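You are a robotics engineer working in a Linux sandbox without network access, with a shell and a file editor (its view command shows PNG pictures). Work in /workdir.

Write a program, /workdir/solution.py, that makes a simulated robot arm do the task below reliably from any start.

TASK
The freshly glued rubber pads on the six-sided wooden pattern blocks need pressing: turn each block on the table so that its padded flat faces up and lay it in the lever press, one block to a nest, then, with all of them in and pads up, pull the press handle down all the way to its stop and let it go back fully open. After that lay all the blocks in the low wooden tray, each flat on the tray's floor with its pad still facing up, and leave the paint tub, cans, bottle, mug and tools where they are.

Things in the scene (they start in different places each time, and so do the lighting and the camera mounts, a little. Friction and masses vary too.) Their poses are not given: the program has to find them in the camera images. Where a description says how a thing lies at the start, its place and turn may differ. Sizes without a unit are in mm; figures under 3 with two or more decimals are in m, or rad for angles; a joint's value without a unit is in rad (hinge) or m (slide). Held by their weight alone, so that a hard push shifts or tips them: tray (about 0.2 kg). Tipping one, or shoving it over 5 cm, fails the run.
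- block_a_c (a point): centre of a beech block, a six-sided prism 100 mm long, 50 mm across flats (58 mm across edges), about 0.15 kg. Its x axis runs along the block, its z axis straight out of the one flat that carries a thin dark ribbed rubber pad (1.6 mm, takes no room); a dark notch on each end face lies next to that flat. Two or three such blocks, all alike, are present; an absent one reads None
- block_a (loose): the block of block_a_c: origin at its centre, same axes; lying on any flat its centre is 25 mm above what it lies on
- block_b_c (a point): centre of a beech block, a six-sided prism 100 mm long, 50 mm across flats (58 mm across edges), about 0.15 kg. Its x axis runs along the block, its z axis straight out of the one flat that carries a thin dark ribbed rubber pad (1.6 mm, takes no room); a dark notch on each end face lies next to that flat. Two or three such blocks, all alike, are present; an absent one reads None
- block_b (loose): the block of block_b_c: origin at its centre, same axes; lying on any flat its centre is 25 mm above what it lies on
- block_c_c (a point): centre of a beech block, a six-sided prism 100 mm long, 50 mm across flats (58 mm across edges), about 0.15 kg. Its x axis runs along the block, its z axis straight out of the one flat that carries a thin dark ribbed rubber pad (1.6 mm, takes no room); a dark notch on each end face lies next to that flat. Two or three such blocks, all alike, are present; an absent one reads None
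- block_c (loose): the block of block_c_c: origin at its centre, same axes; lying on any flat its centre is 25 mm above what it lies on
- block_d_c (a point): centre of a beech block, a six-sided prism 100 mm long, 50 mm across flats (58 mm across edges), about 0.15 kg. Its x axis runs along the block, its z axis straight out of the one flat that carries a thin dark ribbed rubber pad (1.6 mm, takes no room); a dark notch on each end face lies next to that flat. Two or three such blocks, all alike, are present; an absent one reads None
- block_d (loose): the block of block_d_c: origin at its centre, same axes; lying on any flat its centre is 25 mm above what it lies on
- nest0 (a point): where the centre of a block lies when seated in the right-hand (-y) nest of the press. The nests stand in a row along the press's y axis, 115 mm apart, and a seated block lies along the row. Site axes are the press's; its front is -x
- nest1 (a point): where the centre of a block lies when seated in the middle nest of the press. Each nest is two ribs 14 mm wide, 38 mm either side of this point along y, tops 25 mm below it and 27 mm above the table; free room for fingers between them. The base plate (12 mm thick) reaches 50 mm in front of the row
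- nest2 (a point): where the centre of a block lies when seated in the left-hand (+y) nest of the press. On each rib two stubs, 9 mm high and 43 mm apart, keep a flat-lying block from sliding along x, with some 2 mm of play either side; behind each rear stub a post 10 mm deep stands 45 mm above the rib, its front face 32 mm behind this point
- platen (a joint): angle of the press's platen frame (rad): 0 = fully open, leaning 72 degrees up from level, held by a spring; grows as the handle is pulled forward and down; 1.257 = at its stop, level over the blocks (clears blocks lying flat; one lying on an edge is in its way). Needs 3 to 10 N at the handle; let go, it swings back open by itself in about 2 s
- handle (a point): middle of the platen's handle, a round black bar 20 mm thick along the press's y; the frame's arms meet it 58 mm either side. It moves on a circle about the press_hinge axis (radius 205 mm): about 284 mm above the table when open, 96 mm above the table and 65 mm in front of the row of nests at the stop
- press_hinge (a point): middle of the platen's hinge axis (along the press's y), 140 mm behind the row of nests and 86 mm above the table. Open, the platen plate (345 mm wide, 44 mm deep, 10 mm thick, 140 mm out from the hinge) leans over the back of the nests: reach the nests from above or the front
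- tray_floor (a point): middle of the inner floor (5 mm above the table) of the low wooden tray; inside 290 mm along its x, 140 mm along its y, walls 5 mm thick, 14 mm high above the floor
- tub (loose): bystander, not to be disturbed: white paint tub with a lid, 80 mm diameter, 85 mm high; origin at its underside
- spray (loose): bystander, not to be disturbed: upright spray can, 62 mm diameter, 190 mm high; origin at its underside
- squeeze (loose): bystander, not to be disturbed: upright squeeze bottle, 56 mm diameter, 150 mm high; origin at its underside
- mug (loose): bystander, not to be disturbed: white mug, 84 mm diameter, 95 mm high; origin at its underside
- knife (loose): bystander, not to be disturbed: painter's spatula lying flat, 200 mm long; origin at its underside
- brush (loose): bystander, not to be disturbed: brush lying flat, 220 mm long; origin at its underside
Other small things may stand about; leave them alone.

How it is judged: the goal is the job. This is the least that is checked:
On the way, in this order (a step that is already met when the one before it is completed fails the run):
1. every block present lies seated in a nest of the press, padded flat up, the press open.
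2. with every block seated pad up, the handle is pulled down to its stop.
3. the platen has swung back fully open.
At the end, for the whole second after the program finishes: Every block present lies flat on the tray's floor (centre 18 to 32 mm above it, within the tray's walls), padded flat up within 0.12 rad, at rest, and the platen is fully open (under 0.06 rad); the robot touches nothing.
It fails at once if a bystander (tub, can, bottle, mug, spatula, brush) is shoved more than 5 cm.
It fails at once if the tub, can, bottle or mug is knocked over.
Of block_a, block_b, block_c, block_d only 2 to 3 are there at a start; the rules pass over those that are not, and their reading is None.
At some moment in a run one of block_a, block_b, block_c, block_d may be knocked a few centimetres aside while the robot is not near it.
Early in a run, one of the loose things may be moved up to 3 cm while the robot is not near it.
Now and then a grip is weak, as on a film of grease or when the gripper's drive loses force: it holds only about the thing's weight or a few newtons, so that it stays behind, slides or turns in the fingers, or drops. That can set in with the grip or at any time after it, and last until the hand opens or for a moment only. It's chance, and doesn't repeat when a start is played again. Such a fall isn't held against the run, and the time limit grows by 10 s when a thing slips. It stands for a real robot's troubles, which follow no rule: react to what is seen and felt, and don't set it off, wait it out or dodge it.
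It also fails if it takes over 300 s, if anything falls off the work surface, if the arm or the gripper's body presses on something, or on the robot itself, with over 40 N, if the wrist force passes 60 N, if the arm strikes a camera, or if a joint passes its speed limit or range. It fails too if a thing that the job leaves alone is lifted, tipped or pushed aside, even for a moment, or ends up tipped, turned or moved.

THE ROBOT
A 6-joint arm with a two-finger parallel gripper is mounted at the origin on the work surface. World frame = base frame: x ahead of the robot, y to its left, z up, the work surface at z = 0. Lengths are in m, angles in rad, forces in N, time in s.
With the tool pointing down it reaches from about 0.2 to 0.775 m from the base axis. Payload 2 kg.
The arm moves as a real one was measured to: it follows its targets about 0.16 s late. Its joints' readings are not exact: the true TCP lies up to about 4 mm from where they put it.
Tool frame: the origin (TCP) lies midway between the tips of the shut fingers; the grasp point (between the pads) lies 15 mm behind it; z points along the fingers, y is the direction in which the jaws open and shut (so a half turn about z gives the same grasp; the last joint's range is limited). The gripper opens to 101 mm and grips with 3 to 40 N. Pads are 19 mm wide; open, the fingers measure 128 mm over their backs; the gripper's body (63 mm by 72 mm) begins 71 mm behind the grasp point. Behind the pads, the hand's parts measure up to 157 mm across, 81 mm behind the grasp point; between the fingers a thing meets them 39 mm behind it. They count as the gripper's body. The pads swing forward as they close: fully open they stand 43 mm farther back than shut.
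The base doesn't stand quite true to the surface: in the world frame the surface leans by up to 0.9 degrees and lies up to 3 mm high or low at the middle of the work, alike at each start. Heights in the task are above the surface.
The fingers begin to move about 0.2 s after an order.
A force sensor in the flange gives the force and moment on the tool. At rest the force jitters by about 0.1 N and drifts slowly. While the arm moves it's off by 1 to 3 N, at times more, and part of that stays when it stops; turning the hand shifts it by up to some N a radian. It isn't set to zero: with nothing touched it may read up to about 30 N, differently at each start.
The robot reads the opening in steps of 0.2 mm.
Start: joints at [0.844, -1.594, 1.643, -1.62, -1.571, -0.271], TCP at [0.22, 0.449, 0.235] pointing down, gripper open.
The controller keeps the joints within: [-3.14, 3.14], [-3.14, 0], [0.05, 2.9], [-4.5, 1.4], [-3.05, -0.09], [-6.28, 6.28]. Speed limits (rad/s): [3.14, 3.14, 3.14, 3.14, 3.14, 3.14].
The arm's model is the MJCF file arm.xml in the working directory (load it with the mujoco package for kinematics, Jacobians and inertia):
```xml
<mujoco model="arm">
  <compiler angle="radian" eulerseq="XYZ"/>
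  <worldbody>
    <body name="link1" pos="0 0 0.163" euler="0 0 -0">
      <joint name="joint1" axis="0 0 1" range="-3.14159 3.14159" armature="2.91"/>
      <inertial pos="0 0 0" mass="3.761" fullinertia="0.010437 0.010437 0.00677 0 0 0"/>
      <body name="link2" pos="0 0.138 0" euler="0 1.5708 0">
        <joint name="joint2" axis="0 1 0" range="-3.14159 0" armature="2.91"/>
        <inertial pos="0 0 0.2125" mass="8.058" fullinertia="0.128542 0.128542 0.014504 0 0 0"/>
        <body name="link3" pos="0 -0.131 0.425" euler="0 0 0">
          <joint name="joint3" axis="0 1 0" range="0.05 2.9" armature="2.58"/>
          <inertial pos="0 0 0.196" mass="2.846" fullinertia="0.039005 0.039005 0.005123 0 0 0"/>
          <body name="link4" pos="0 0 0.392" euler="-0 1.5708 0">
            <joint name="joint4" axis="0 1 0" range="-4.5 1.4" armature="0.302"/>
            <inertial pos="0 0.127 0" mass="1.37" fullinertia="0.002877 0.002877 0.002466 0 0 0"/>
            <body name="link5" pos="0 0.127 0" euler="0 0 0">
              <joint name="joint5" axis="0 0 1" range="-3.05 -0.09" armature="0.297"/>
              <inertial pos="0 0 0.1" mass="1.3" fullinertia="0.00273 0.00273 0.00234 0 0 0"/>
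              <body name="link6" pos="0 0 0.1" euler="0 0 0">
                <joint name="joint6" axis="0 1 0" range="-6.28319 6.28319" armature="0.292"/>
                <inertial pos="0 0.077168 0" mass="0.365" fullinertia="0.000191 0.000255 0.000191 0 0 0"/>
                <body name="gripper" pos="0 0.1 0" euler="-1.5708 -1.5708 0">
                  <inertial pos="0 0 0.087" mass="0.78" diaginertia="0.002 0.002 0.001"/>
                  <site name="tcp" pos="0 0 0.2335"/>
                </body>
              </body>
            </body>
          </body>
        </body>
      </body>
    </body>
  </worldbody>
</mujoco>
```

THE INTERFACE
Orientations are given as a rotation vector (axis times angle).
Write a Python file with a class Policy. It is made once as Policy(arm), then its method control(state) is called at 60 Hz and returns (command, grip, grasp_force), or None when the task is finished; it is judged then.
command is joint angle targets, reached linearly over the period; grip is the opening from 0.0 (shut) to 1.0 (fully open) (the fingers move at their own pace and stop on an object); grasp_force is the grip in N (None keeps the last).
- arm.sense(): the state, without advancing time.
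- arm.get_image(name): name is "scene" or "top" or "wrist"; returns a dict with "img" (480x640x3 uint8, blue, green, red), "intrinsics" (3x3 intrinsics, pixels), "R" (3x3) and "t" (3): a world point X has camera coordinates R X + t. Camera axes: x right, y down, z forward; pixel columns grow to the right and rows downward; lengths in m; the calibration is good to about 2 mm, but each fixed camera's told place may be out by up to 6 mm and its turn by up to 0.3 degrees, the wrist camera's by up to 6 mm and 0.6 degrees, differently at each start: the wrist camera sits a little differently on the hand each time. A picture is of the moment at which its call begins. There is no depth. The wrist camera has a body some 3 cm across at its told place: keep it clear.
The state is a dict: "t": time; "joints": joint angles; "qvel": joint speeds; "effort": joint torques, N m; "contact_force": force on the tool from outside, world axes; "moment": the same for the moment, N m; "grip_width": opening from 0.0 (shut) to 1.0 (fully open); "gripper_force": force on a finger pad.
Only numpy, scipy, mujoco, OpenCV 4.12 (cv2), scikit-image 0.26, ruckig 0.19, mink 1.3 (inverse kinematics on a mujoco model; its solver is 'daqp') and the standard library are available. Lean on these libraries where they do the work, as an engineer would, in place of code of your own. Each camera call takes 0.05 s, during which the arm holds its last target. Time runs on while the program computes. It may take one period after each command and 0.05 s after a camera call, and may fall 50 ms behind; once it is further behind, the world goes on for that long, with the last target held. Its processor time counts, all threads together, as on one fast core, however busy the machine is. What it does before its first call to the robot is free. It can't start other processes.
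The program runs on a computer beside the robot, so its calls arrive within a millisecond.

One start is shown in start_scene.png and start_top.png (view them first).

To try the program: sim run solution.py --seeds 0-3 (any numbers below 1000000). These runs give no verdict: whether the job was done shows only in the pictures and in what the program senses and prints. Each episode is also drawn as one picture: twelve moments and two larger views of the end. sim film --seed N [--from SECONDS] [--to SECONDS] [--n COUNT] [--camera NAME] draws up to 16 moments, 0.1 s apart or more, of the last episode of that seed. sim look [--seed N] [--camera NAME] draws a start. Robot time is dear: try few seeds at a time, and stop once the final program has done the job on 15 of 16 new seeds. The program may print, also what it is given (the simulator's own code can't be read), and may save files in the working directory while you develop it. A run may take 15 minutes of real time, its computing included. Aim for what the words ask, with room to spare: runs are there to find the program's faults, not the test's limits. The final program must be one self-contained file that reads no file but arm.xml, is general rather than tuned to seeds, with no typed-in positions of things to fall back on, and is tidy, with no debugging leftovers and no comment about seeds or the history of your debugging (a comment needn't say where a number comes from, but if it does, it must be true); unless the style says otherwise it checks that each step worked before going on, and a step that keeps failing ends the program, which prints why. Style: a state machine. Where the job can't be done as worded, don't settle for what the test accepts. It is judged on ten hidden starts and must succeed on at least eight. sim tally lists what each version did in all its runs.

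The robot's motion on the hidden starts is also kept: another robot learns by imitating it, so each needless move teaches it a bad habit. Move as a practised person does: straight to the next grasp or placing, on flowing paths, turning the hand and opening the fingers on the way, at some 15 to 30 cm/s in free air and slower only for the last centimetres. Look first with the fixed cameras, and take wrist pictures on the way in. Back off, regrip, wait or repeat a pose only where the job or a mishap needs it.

```bash
cd /workdir; ls -la; cat arm.xml | head -5; sim --help; sim run --help; sim look --help; sim film --help; nproc; python3 -V
```

View /workdir/start_scene.png

View /workdir/start_top.png

```text
total 788
drwxr-xr-x  3 agent agent   4096 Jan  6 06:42 .
drwxr-xr-x 23 root  root    4096 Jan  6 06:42 ..
-rw-r--r--  1 agent agent   1909 Jan  1  1970 arm.xml
drwxr-xr-x  2 agent agent   4096 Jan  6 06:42 pics
-rw-r--r--  1 agent agent 395037 Jan  1  1970 start_scene.png
-rw-r--r--  1 agent agent 391451 Jan  1  1970 start_top.png
<mujoco model="arm">
  <compiler angle="radian" eulerseq="XYZ"/>
  <worldbody>
    <body name="link1" pos="0 0 0.163" euler="0 0 -0">
      <joint name="joint1" axis="0 0 1" range="-3.14159 3.14159" armature="2.91"/>
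usage: sim [-h] {run,look,film,tally} ...

positional arguments:
  {run,look,film,tally}

options:
  -h, --help            show this help message and exit
usage: sim run [-h] [--seeds SEEDS] [--film] program

positional arguments:
  program

options:
  -h, --help     show this help message and exit
  --seeds SEEDS
  --film
usage: sim look [-h] [--seed SEED] [--camera CAMERA]

options:
  -h, --help       show this help message and exit
  --seed SEED
  --camera CAMERA
usage: sim film [-h] [--seed SEED] [--from START] [--to STOP] [--n N]
                [--camera CAMERA]

options:
  -h, --help       show this help message and exit
  --seed SEED
  --from START
  --to STOP
  --n N
  --camera CAMERA
4
Python 3.13.15
```

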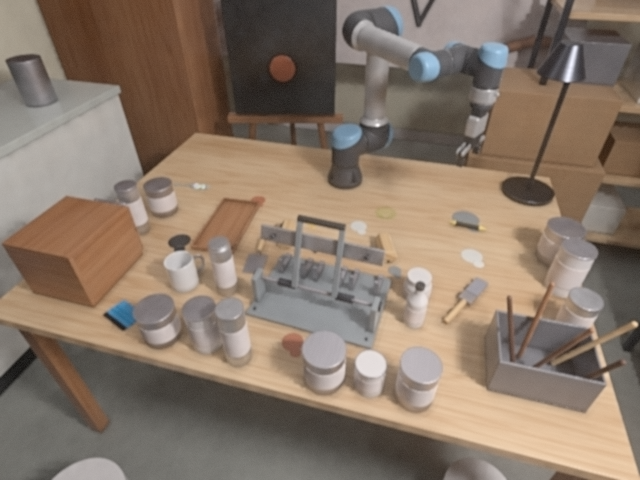

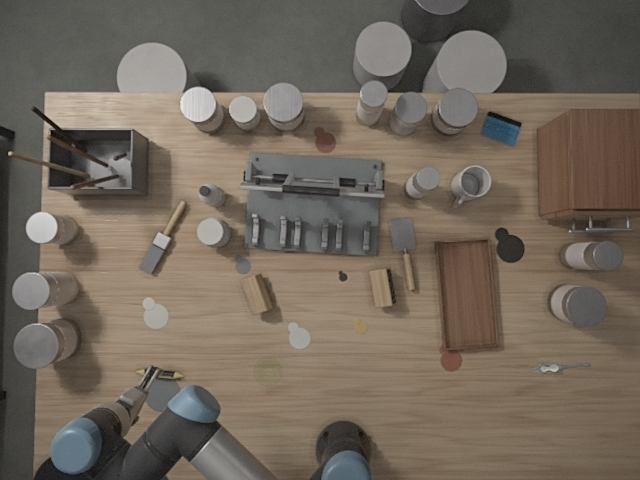

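```bash
cd /workdir; for s in 1 2 3 4 5 6; do sim look --seed $s --camera top; done; sim look --seed 1 --camera wrist; sim look --seed 1; ls pics; sim tally
```

```text
picture: /workdir/pics/look_1.png
picture: /workdir/pics/look_2.png
picture: /workdir/pics/look_3.png
picture: /workdir/pics/look_4.png
picture: /workdir/pics/look_5.png
picture: /workdir/pics/look_6.png
picture: /workdir/pics/look_7.png
picture: /workdir/pics/look_8.png
look_1.png
look_2.png
look_3.png
look_4.png
look_5.png
look_6.png
look_7.png
look_8.png
no runs yet
```

```bash
cd /workdir; python3 -c "
import cv2,numpy as np
I=[cv2.imread(f'pics/look_{i}.png') for i in range(1,9)]
print([i.shape for i in I])
cv2.imwrite('m.png',np.vstack([np.hstack(I[0:2]),np.hstack(I[2:4]),np.hstack(I[4:6])]))
"
```

View /workdir/m.png

View /workdir/pics/look_7.png

```text
[(480, 640, 3), (480, 640, 3), (480, 640, 3), (480, 640, 3), (480, 640, 3), (480, 640, 3), (480, 640, 3), (480, 640, 3)]
```

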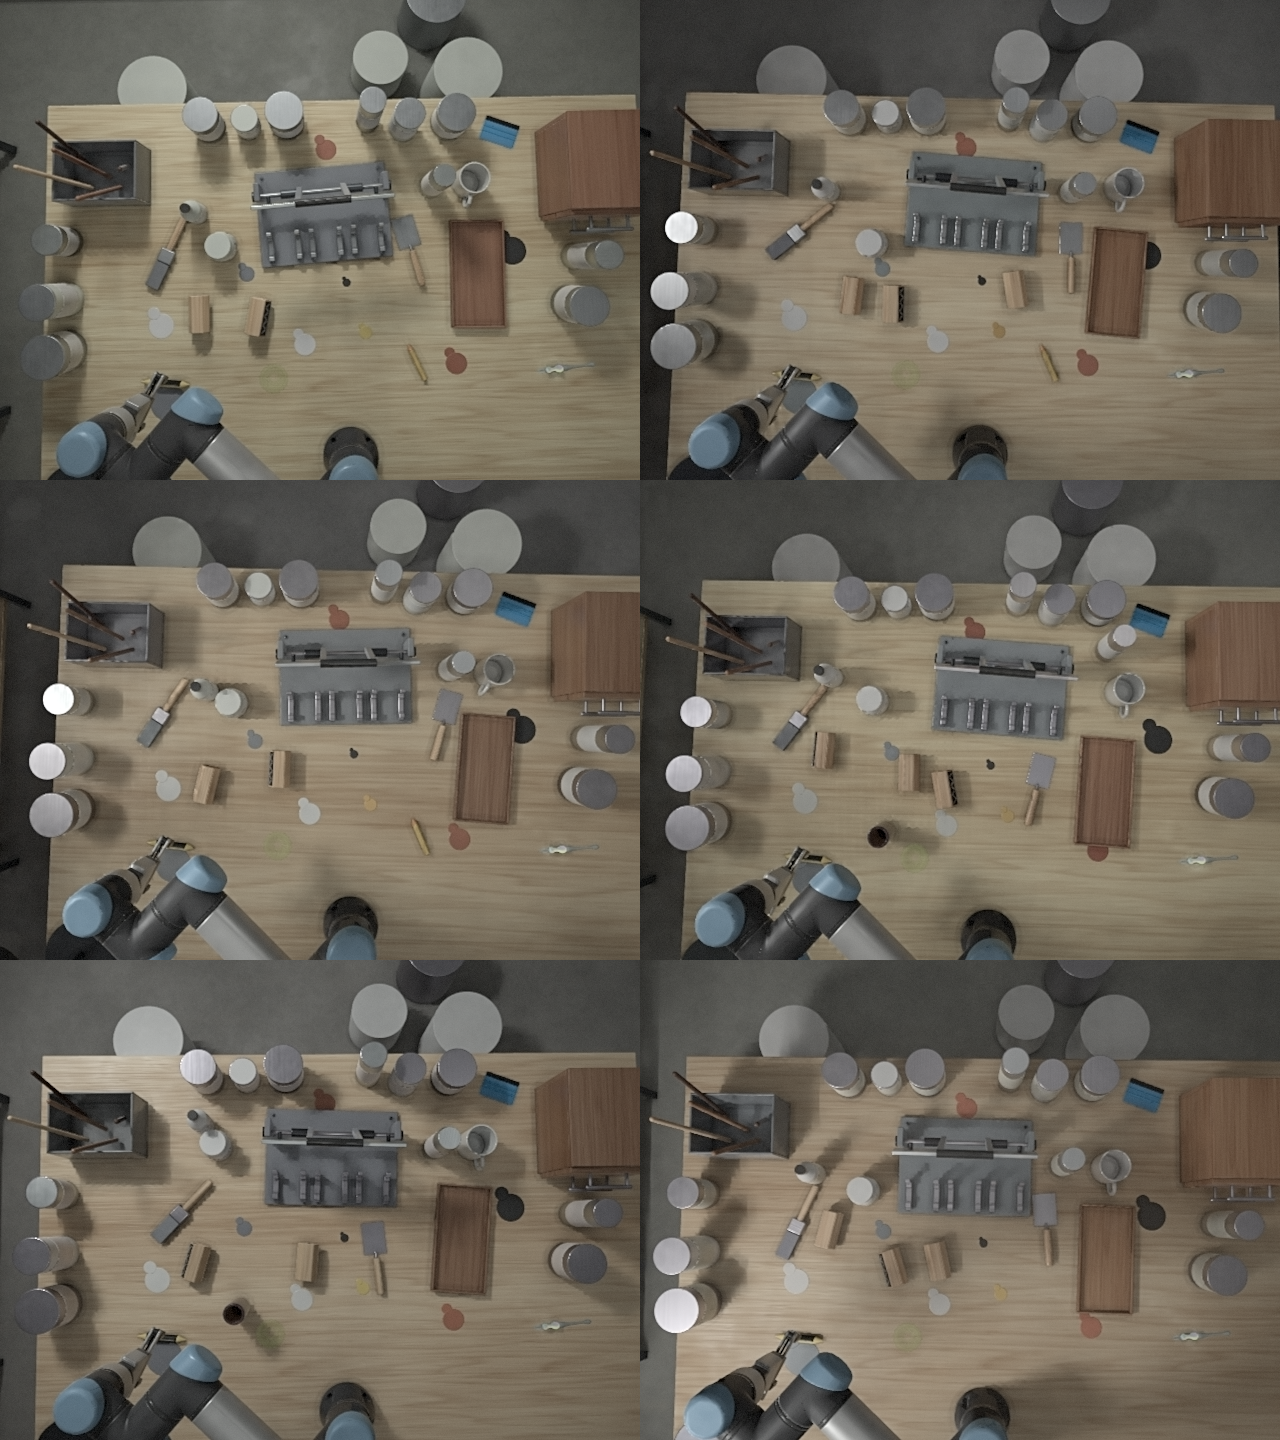

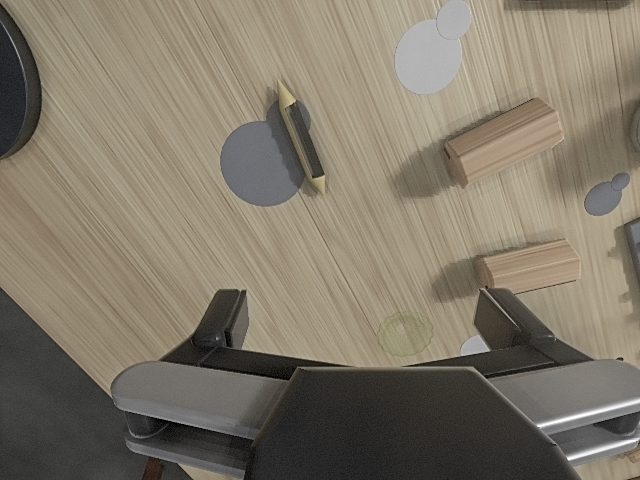

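```bash
cd /workdir; mkdir -p d; cat > probe.py <<'E'
import numpy as np, pickle, time
class Policy:
    def __init__(s,arm):
        s.arm=arm; s.g=s.run(); s.rec=[]; s.log=[]
    def snap(s,n):
        st=s.arm.sense(); im=s.arm.get_image(n); s.rec.append((n,st,im))
    def run(s):
        q=np.array(s.st['joints'])
        for n in('top','scene','wrist'): s.snap(n)
        for g in (.85,.7,.5,.25,0,1):
            for i in range(45 if g<1 else 90):
                s.log.append((s.st['t'],g,s.st['grip_width'],s.st['gripper_force'])); yield q,g,20
            s.snap('wrist')
        pickle.dump((s.rec,s.log),open(f'd/p_{time.time():.2f}.pkl','wb'))
        print(s.st)
    def control(s,st):
        s.st=st; return next(s.g,None)
E
time sim run probe.py --seeds 0-2; ls d
cat > a.py <<'E'
import pickle,glob,numpy as np,mujoco,cv2
np.set_printoptions(precision=4,suppress=True,linewidth=160)
m=mujoco.MjModel.from_xml_path('arm.xml');d=mujoco.MjData(m)
for f in sorted(glob.glob('d/p_*')):
    rec,log=pickle.load(open(f,'rb'))
    for n,st,im in rec[:4]:
        R,t=np.array(im['R']),np.array(im['t']);print(n,st['t'],np.array(im['intrinsics']).ravel(),-R.T@t,R[2])
        if n=='wrist':
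            d.qpos[:]=st['joints'];mujoco.mj_kinematics(m,d);p=d.site_xpos[0];T=d.site_xmat[0].reshape(3,3)
            print(' in tool',T.T@(-R.T@t-p),(R@T).ravel(),'tool',p,T.ravel())
print(np.array(log)[::5])
I=[r[2]['img'] for r in rec[2:8]]
cv2.imwrite('m.png',np.vstack([np.hstack(I[0:2]),np.hstack(I[2:4]),np.hstack(I[4:6])]))
E
python3 a.py
```

View /workdir/m.png

```text
seed 0: ran (7.0 s)
  peaks (forces smoothed over 0.04 s; joint_speed as a share of its limit): {'wrist_N': 0.33, 'joint_speed': 0.0}
  printed:
    {'t': 5.65, 'joints': array([ 0.843696, -1.5939  ,  1.643412, -1.6203  , -1.5708  , -0.271296]), 'qvel': array([ 3.94819533e-04, -6.48656671e-05, -1.51418507e-04, -1.28621178e-03,
            5.09260148e-04, -7.62198627e-04]), 'effort': array([ 9.24356161e-02, -2.23222895e+01, -2.24600570e+01, -2.36237238e+00,
           -1.95640539e-03,  2.29848287e-03]), 'contact_force': array([ 2.61799562,  5.18512269, -8.16174457]), 'moment': array([ 0.11353736, -0.16125482, -0.05900894]), 'gripper_force': 0.0, 'grip_width': 0.9997619047619049}
seed 1: ran (7.0 s)
  peaks (forces smoothed over 0.04 s; joint_speed as a share of its limit): {'wrist_N': 0.34, 'joint_speed': 0.0}
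  printed:
    {'t': 5.65, 'joints': array([ 0.843708, -1.5939  ,  1.6434  , -1.6203  , -1.5708  , -0.271308]), 'qvel': array([-0.00076545, -0.00060026, -0.00158828, -0.00070954,  0.00331043,
           -0.00049891]), 'effort': array([ 9.68735465e-02, -2.23228217e+01, -2.24559644e+01, -2.35944790e+00,
           -1.64011420e-02, -5.41562142e-03]), 'contact_force': array([ 0.3106666 , -4.77876278, -2.28352268]), 'moment': array([-0.04771991,  0.02192686, -0.05800123]), 'gripper_force': 0.0, 'grip_width': 0.9997619047619049}
seed 2: ran (7.0 s)
  peaks (forces smoothed over 0.04 s; joint_speed as a share of its limit): {'wrist_N': 0.34, 'joint_speed': 0.0}
  printed:
    {'t': 5.65, 'joints': array([ 0.843708, -1.593888,  1.6434  , -1.620288, -1.570812, -0.271296]), 'qvel': array([-0.00135375, -0.0019657 ,  0.00033137, -0.00099358,  0.0009892 ,
           -0.00142486]), 'effort': array([ 7.80859190e-02, -2.23251310e+01, -2.24576913e+01, -2.35925171e+00,
           -5.88933031e-03,  3.22358378e-03]), 'contact_force': array([ 0.01652857, -1.63196672, -7.31416676]), 'moment': array([ 0.07593381,  0.08913366, -0.02156877]), 'gripper_force': 0.0, 'grip_width': 0.9997619047619049}
seed 0 drawn, picture: /workdir/pics/film_3_0.png
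seed 1 drawn, picture: /workdir/pics/film_3_1.png
seed 2 drawn, picture: /workdir/pics/film_3_2.png
3 run
p_1799218459.38.pkl
p_1799218459.91.pkl
p_1799218460.75.pkl
top 0.0 [514.3007   0.     325.9027   0.     514.3007 231.2248   0.       0.       1.    ] [0.5122 0.0581 1.4564] [ 0.0715 -0.0074 -0.9974]
scene 0.05 [411.2407   0.     321.3579   0.     411.2407 232.0012   0.       0.       1.    ] [1.4901 0.3218 0.9544] [-0.728  -0.2239 -0.6479]
wrist 0.1 [339.1171   0.     320.5486   0.     339.1171 235.3135   0.       0.       1.    ] [0.237  0.5335 0.409 ] [-0.1613 -0.3318 -0.9294]
 in tool [ 0.0834 -0.022  -0.174 ] [ 0.0012  1.     -0.0008 -0.9295  0.0008 -0.3689 -0.3689  0.0012  0.9295] tool [0.2201 0.4489 0.235 ] [ 0.4402  0.8979 -0.      0.8979 -0.4402 -0.     -0.      0.     -1.    ]
wrist 0.9 [339.1171   0.     320.5486   0.     339.1171 235.3135   0.       0.       1.    ] [0.237  0.5335 0.409 ] [-0.1613 -0.3318 -0.9294]
 in tool [ 0.0834 -0.022  -0.174 ] [ 0.0013  1.     -0.0008 -0.9294  0.0009 -0.369  -0.369   0.0012  0.9294] tool [0.2201 0.449  0.235 ] [ 0.4402  0.8979  0.      0.8979 -0.4402  0.      0.      0.     -1.    ]
top 0.0 [514.3007   0.     325.9027   0.     514.3007 231.2248   0.       0.       1.    ] [0.5007 0.0412 1.4508] [ 0.0752  0.016  -0.997 ]
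scene 0.05 [411.2407   0.     321.3579   0.     411.2407 232.0012   0.       0.       1.    ] [1.4737 0.2946 0.9297] [-0.743  -0.1874 -0.6426]
wrist 0.1 [339.1171   0.     320.5486   0.     339.1171 235.3135   0.       0.       1.    ] [0.237  0.5335 0.409 ] [-0.1613 -0.3318 -0.9294]
 in tool [ 0.0834 -0.022  -0.174 ] [ 0.0012  1.     -0.0008 -0.9294  0.0008 -0.369  -0.369   0.0012  0.9294] tool [0.2201 0.449  0.235 ] [ 0.4402  0.8979  0.      0.8979 -0.4402  0.      0.      0.     -1.    ]
wrist 0.9 [339.1171   0.     320.5486   0.     339.1171 235.3135   0.       0.       1.    ] [0.237  0.5335 0.409 ] [-0.1613 -0.3318 -0.9294]
 in tool [ 0.0834 -0.022  -0.174 ] [ 0.0012  1.     -0.0008 -0.9295  0.0008 -0.3689 -0.3689  0.0012  0.9295] tool [0.2201 0.4489 0.235 ] [ 0.4402  0.8979 -0.      0.8979 -0.4402 -0.     -0.      0.     -1.    ]
top 0.0 [514.3007   0.     325.9027   0.     514.3007 231.2248   0.       0.       1.    ] [0.5184 0.031  1.4297] [ 0.0662  0.0127 -0.9977]
scene 0.05 [411.2407   0.     321.3579   0.     411.2407 232.0012   0.       0.       1.    ] [1.4708 0.3154 0.9684] [-0.727  -0.2075 -0.6545]
wrist 0.1 [339.1171   0.     320.5486   0.     339.1171 235.3135   0.       0.       1.    ] [0.237  0.5335 0.409 ] [-0.1613 -0.3318 -0.9294]
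 in tool [ 0.0834 -0.022  -0.174 ] [ 0.0012  1.     -0.0008 -0.9294  0.0008 -0.3689 -0.3689  0.0012  0.9294] tool [0.2201 0.449  0.235 ] [ 0.4402  0.8979  0.      0.8979 -0.4402 -0.     -0.      0.     -1.    ]
wrist 0.9 [339.1171   0.     320.5486   0.     339.1171 235.3135   0.       0.       1.    ] [0.237  0.5335 0.409 ] [-0.1613 -0.3318 -0.9294]
 in tool [ 0.0834 -0.022  -0.174 ] [ 0.0012  1.     -0.0008 -0.9294  0.0009 -0.3689 -0.3689  0.0012  0.9294] tool [0.2201 0.4489 0.235 ] [ 0.4402  0.8979 -0.      0.8979 -0.4402 -0.     -0.      0.     -1.    ]
[[ 0.      0.85    0.9998  0.    ]
 [ 0.2333  0.85    0.9998  0.    ]
 [ 0.3167  0.85    0.9998  0.    ]
 [ 0.4     0.85    0.9735  0.    ]
 [ 0.4833  0.85    0.9107  0.    ]
 [ 0.5667  0.85    0.85    0.    ]
 [ 0.65    0.85    0.85    0.    ]
 [ 0.7333  0.85    0.85    0.    ]
 [ 0.8167  0.85    0.85    0.    ]
 [ 0.9     0.7     0.85    0.    ]
 [ 1.0333  0.7     0.85    0.    ]
 [ 1.1167  0.7     0.85    0.    ]
 [ 1.2     0.7     0.8014  0.    ]
 [ 1.2833  0.7     0.7043  0.    ]
 [ 1.3667  0.7     0.7002  0.    ]
 [ 1.45    0.7     0.7002  0.    ]
 [ 1.5333  0.7     0.7002  0.    ]
 [ 1.6167  0.7     0.7002  0.    ]
 [ 1.7     0.5     0.7002  0.    ]
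 [ 1.8333  0.5     0.7002  0.    ]
 [ 1.9167  0.5     0.7002  0.    ]
 [ 2.      0.5     0.6496  0.    ]
 [ 2.0833  0.5     0.5444  0.    ]
 [ 2.1667  0.5     0.4999  0.    ]
 [ 2.25    0.5     0.4999  0.    ]
 [ 2.3333  0.5     0.4999  0.    ]
 [ 2.4167  0.5     0.4999  0.    ]
 [ 2.5     0.25    0.4999  0.    ]
 [ 2.6333  0.25    0.4999  0.    ]
 [ 2.7167  0.25    0.4999  0.    ]
 [ 2.8     0.25    0.4493  0.    ]
 [ 2.8833  0.25    0.3461  0.    ]
 [ 2.9667  0.25    0.253   0.    ]
 [ 3.05    0.25    0.251   0.    ]
 [ 3.1333  0.25    0.251   0.    ]
 [ 3.2167  0.25    0.251   0.    ]
 [ 3.3     0.      0.251   0.    ]
 [ 3.4333  0.      0.251   0.    ]
 [ 3.5167  0.      0.251   0.    ]
 [ 3.6     0.      0.2004  0.    ]
 [ 3.6833  0.      0.0951  0.    ]
 [ 3.7667  0.      0.004   0.    ]
 [ 3.85    0.      0.      0.    ]
 [ 3.9333  0.     -0.      0.    ]
 [ 4.0167  0.     -0.      0.    ]
 [ 4.1     1.     -0.      0.    ]
 [ 4.2333  1.     -0.      0.    ]
 [ 4.3167  1.     -0.      0.    ]
 [ 4.4     1.      0.0506  0.    ]
 [ 4.4833  1.      0.1538  0.    ]
 [ 4.5667  1.      0.259   0.    ]
 [ 4.65    1.      0.3643  0.    ]
 [ 4.7333  1.      0.4695  0.    ]
 [ 4.8167  1.      0.5748  0.    ]
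 [ 4.9     1.      0.68    0.    ]
 [ 4.9833  1.      0.7832  0.    ]
 [ 5.0667  1.      0.8804  0.    ]
 [ 5.15    1.      0.9532  0.    ]
 [ 5.2333  1.      0.9977  0.    ]
 [ 5.3167  1.      0.9998  0.    ]
 [ 5.4     1.      0.9998  0.    ]
 [ 5.4833  1.      0.9998  0.    ]
 [ 5.5667  1.      0.9998  0.    ]]

real	0m14.765s
user	0m0.037s
sys	0m0.004s
```

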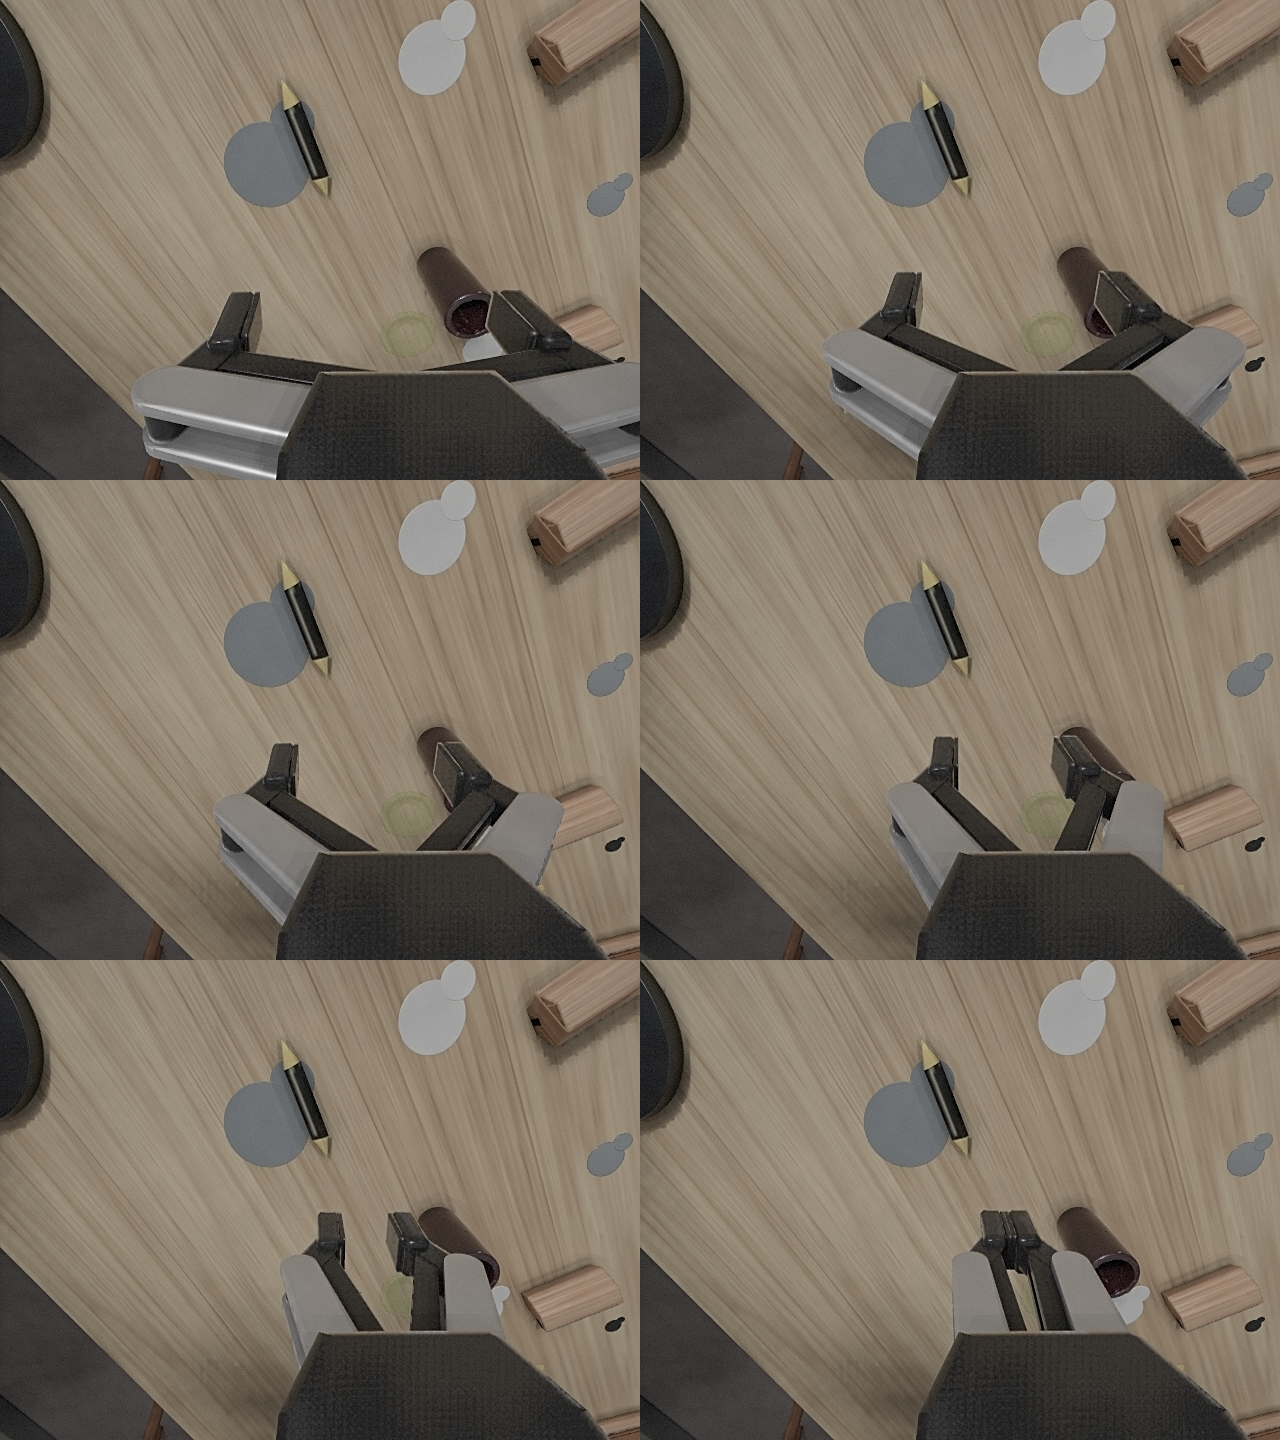

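```bash
cd /workdir; cat > probe2.py <<'E'
import numpy as np, pickle, time, mujoco, mink
from scipy.spatial.transform import Rotation as Ro
m=mujoco.MjModel.from_xml_path('arm.xml'); cfg=mink.Configuration(m); task=mink.FrameTask('tcp','site',1,1)
def ik(x):
    R=Ro.from_euler('ZYX',[x[3],x[4],x[5]+np.pi]).as_matrix()
    task.set_target(mink.SE3.from_rotation_and_translation(mink.SO3.from_matrix(R),x[:3]))
    for i in range(3): cfg.integrate_inplace(mink.solve_ik(cfg,[task],1,'daqp',1e-8),1)
    return cfg.q.copy()
class Policy:
    def __init__(s,arm):
        s.arm=arm; s.g=s.run(); s.rec=[]; s.log=[]
    def snap(s,n):
        st=s.arm.sense(); im=s.arm.get_image(n); s.rec.append((n,st,im))
    def run(s):
        cfg.update(np.array(s.st['joints']))
        for n in('top','scene','wrist'): s.snap(n)
        x=np.array([.2201,.4489,.235,np.arctan2(.8979,.4402),0,0]);D=np.pi/180
        for k,w in enumerate([(.42,.36,.16,0,0,0),(.42,.27,.12,0,0,30),(.42,.27,.12,180,0,30),(.44,.0,.14,180,0,-30),(.50,.16,.18,90,0,-30),(.56,.05,.13,90,0,-30),(.56,.05,.14,0,0,0),(.5,.05,.22,0,-25,0),(.5,.05,.25,180,35,0),(.56,.05,.13,-90,0,30),(.58,.05,.36,-90,0,25),(.45,-.33,.15,-90,0,30)]):
            y=np.array(w)*[1,1,1,D,D,D]
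            if k==6: y[0]=.5
            T=max(1.,np.linalg.norm((y-x)[:3])/.2,abs(y-x)[3:].max()/1.1);n=int(T*60)
            for i in range(n+25):
                u=min(1,(i+1)/n);q=ik(x+(y-x)*u**3*(10-15*u+6*u*u))
                s.log.append((s.st,q))
                if k in(0,3) and i==n//2: s.snap('wrist')
                yield q,1,20
            x=y;s.snap('wrist')
        s.snap('top');s.snap('scene')
        pickle.dump((s.rec,s.log),open(f'd/views.pkl','wb'))
    def control(s,st):
        s.st=st; return next(s.g,None)
E
sim run probe2.py --seeds 2; python3 -c "
import pickle,cv2,numpy as np
rec,log=pickle.load(open('d/views.pkl','rb'))
I=[r[2]['img'] for r in rec[3:]]
for k in (0,1): cv2.imwrite(f'm{k}.png',np.vstack([np.hstack(I[i:i+2]) for i in range(8*k,8*k+8,2)]))
"
```

View /workdir/m0.png

View /workdir/m1.png

```text
seed 2: ran (28.97 s)
  peaks (forces smoothed over 0.04 s; joint_speed as a share of its limit): {'wrist_N': 2.9, 'joint_speed': 1.0}
seed 2 drawn, picture: /workdir/pics/film_4_2.png
1 run
```

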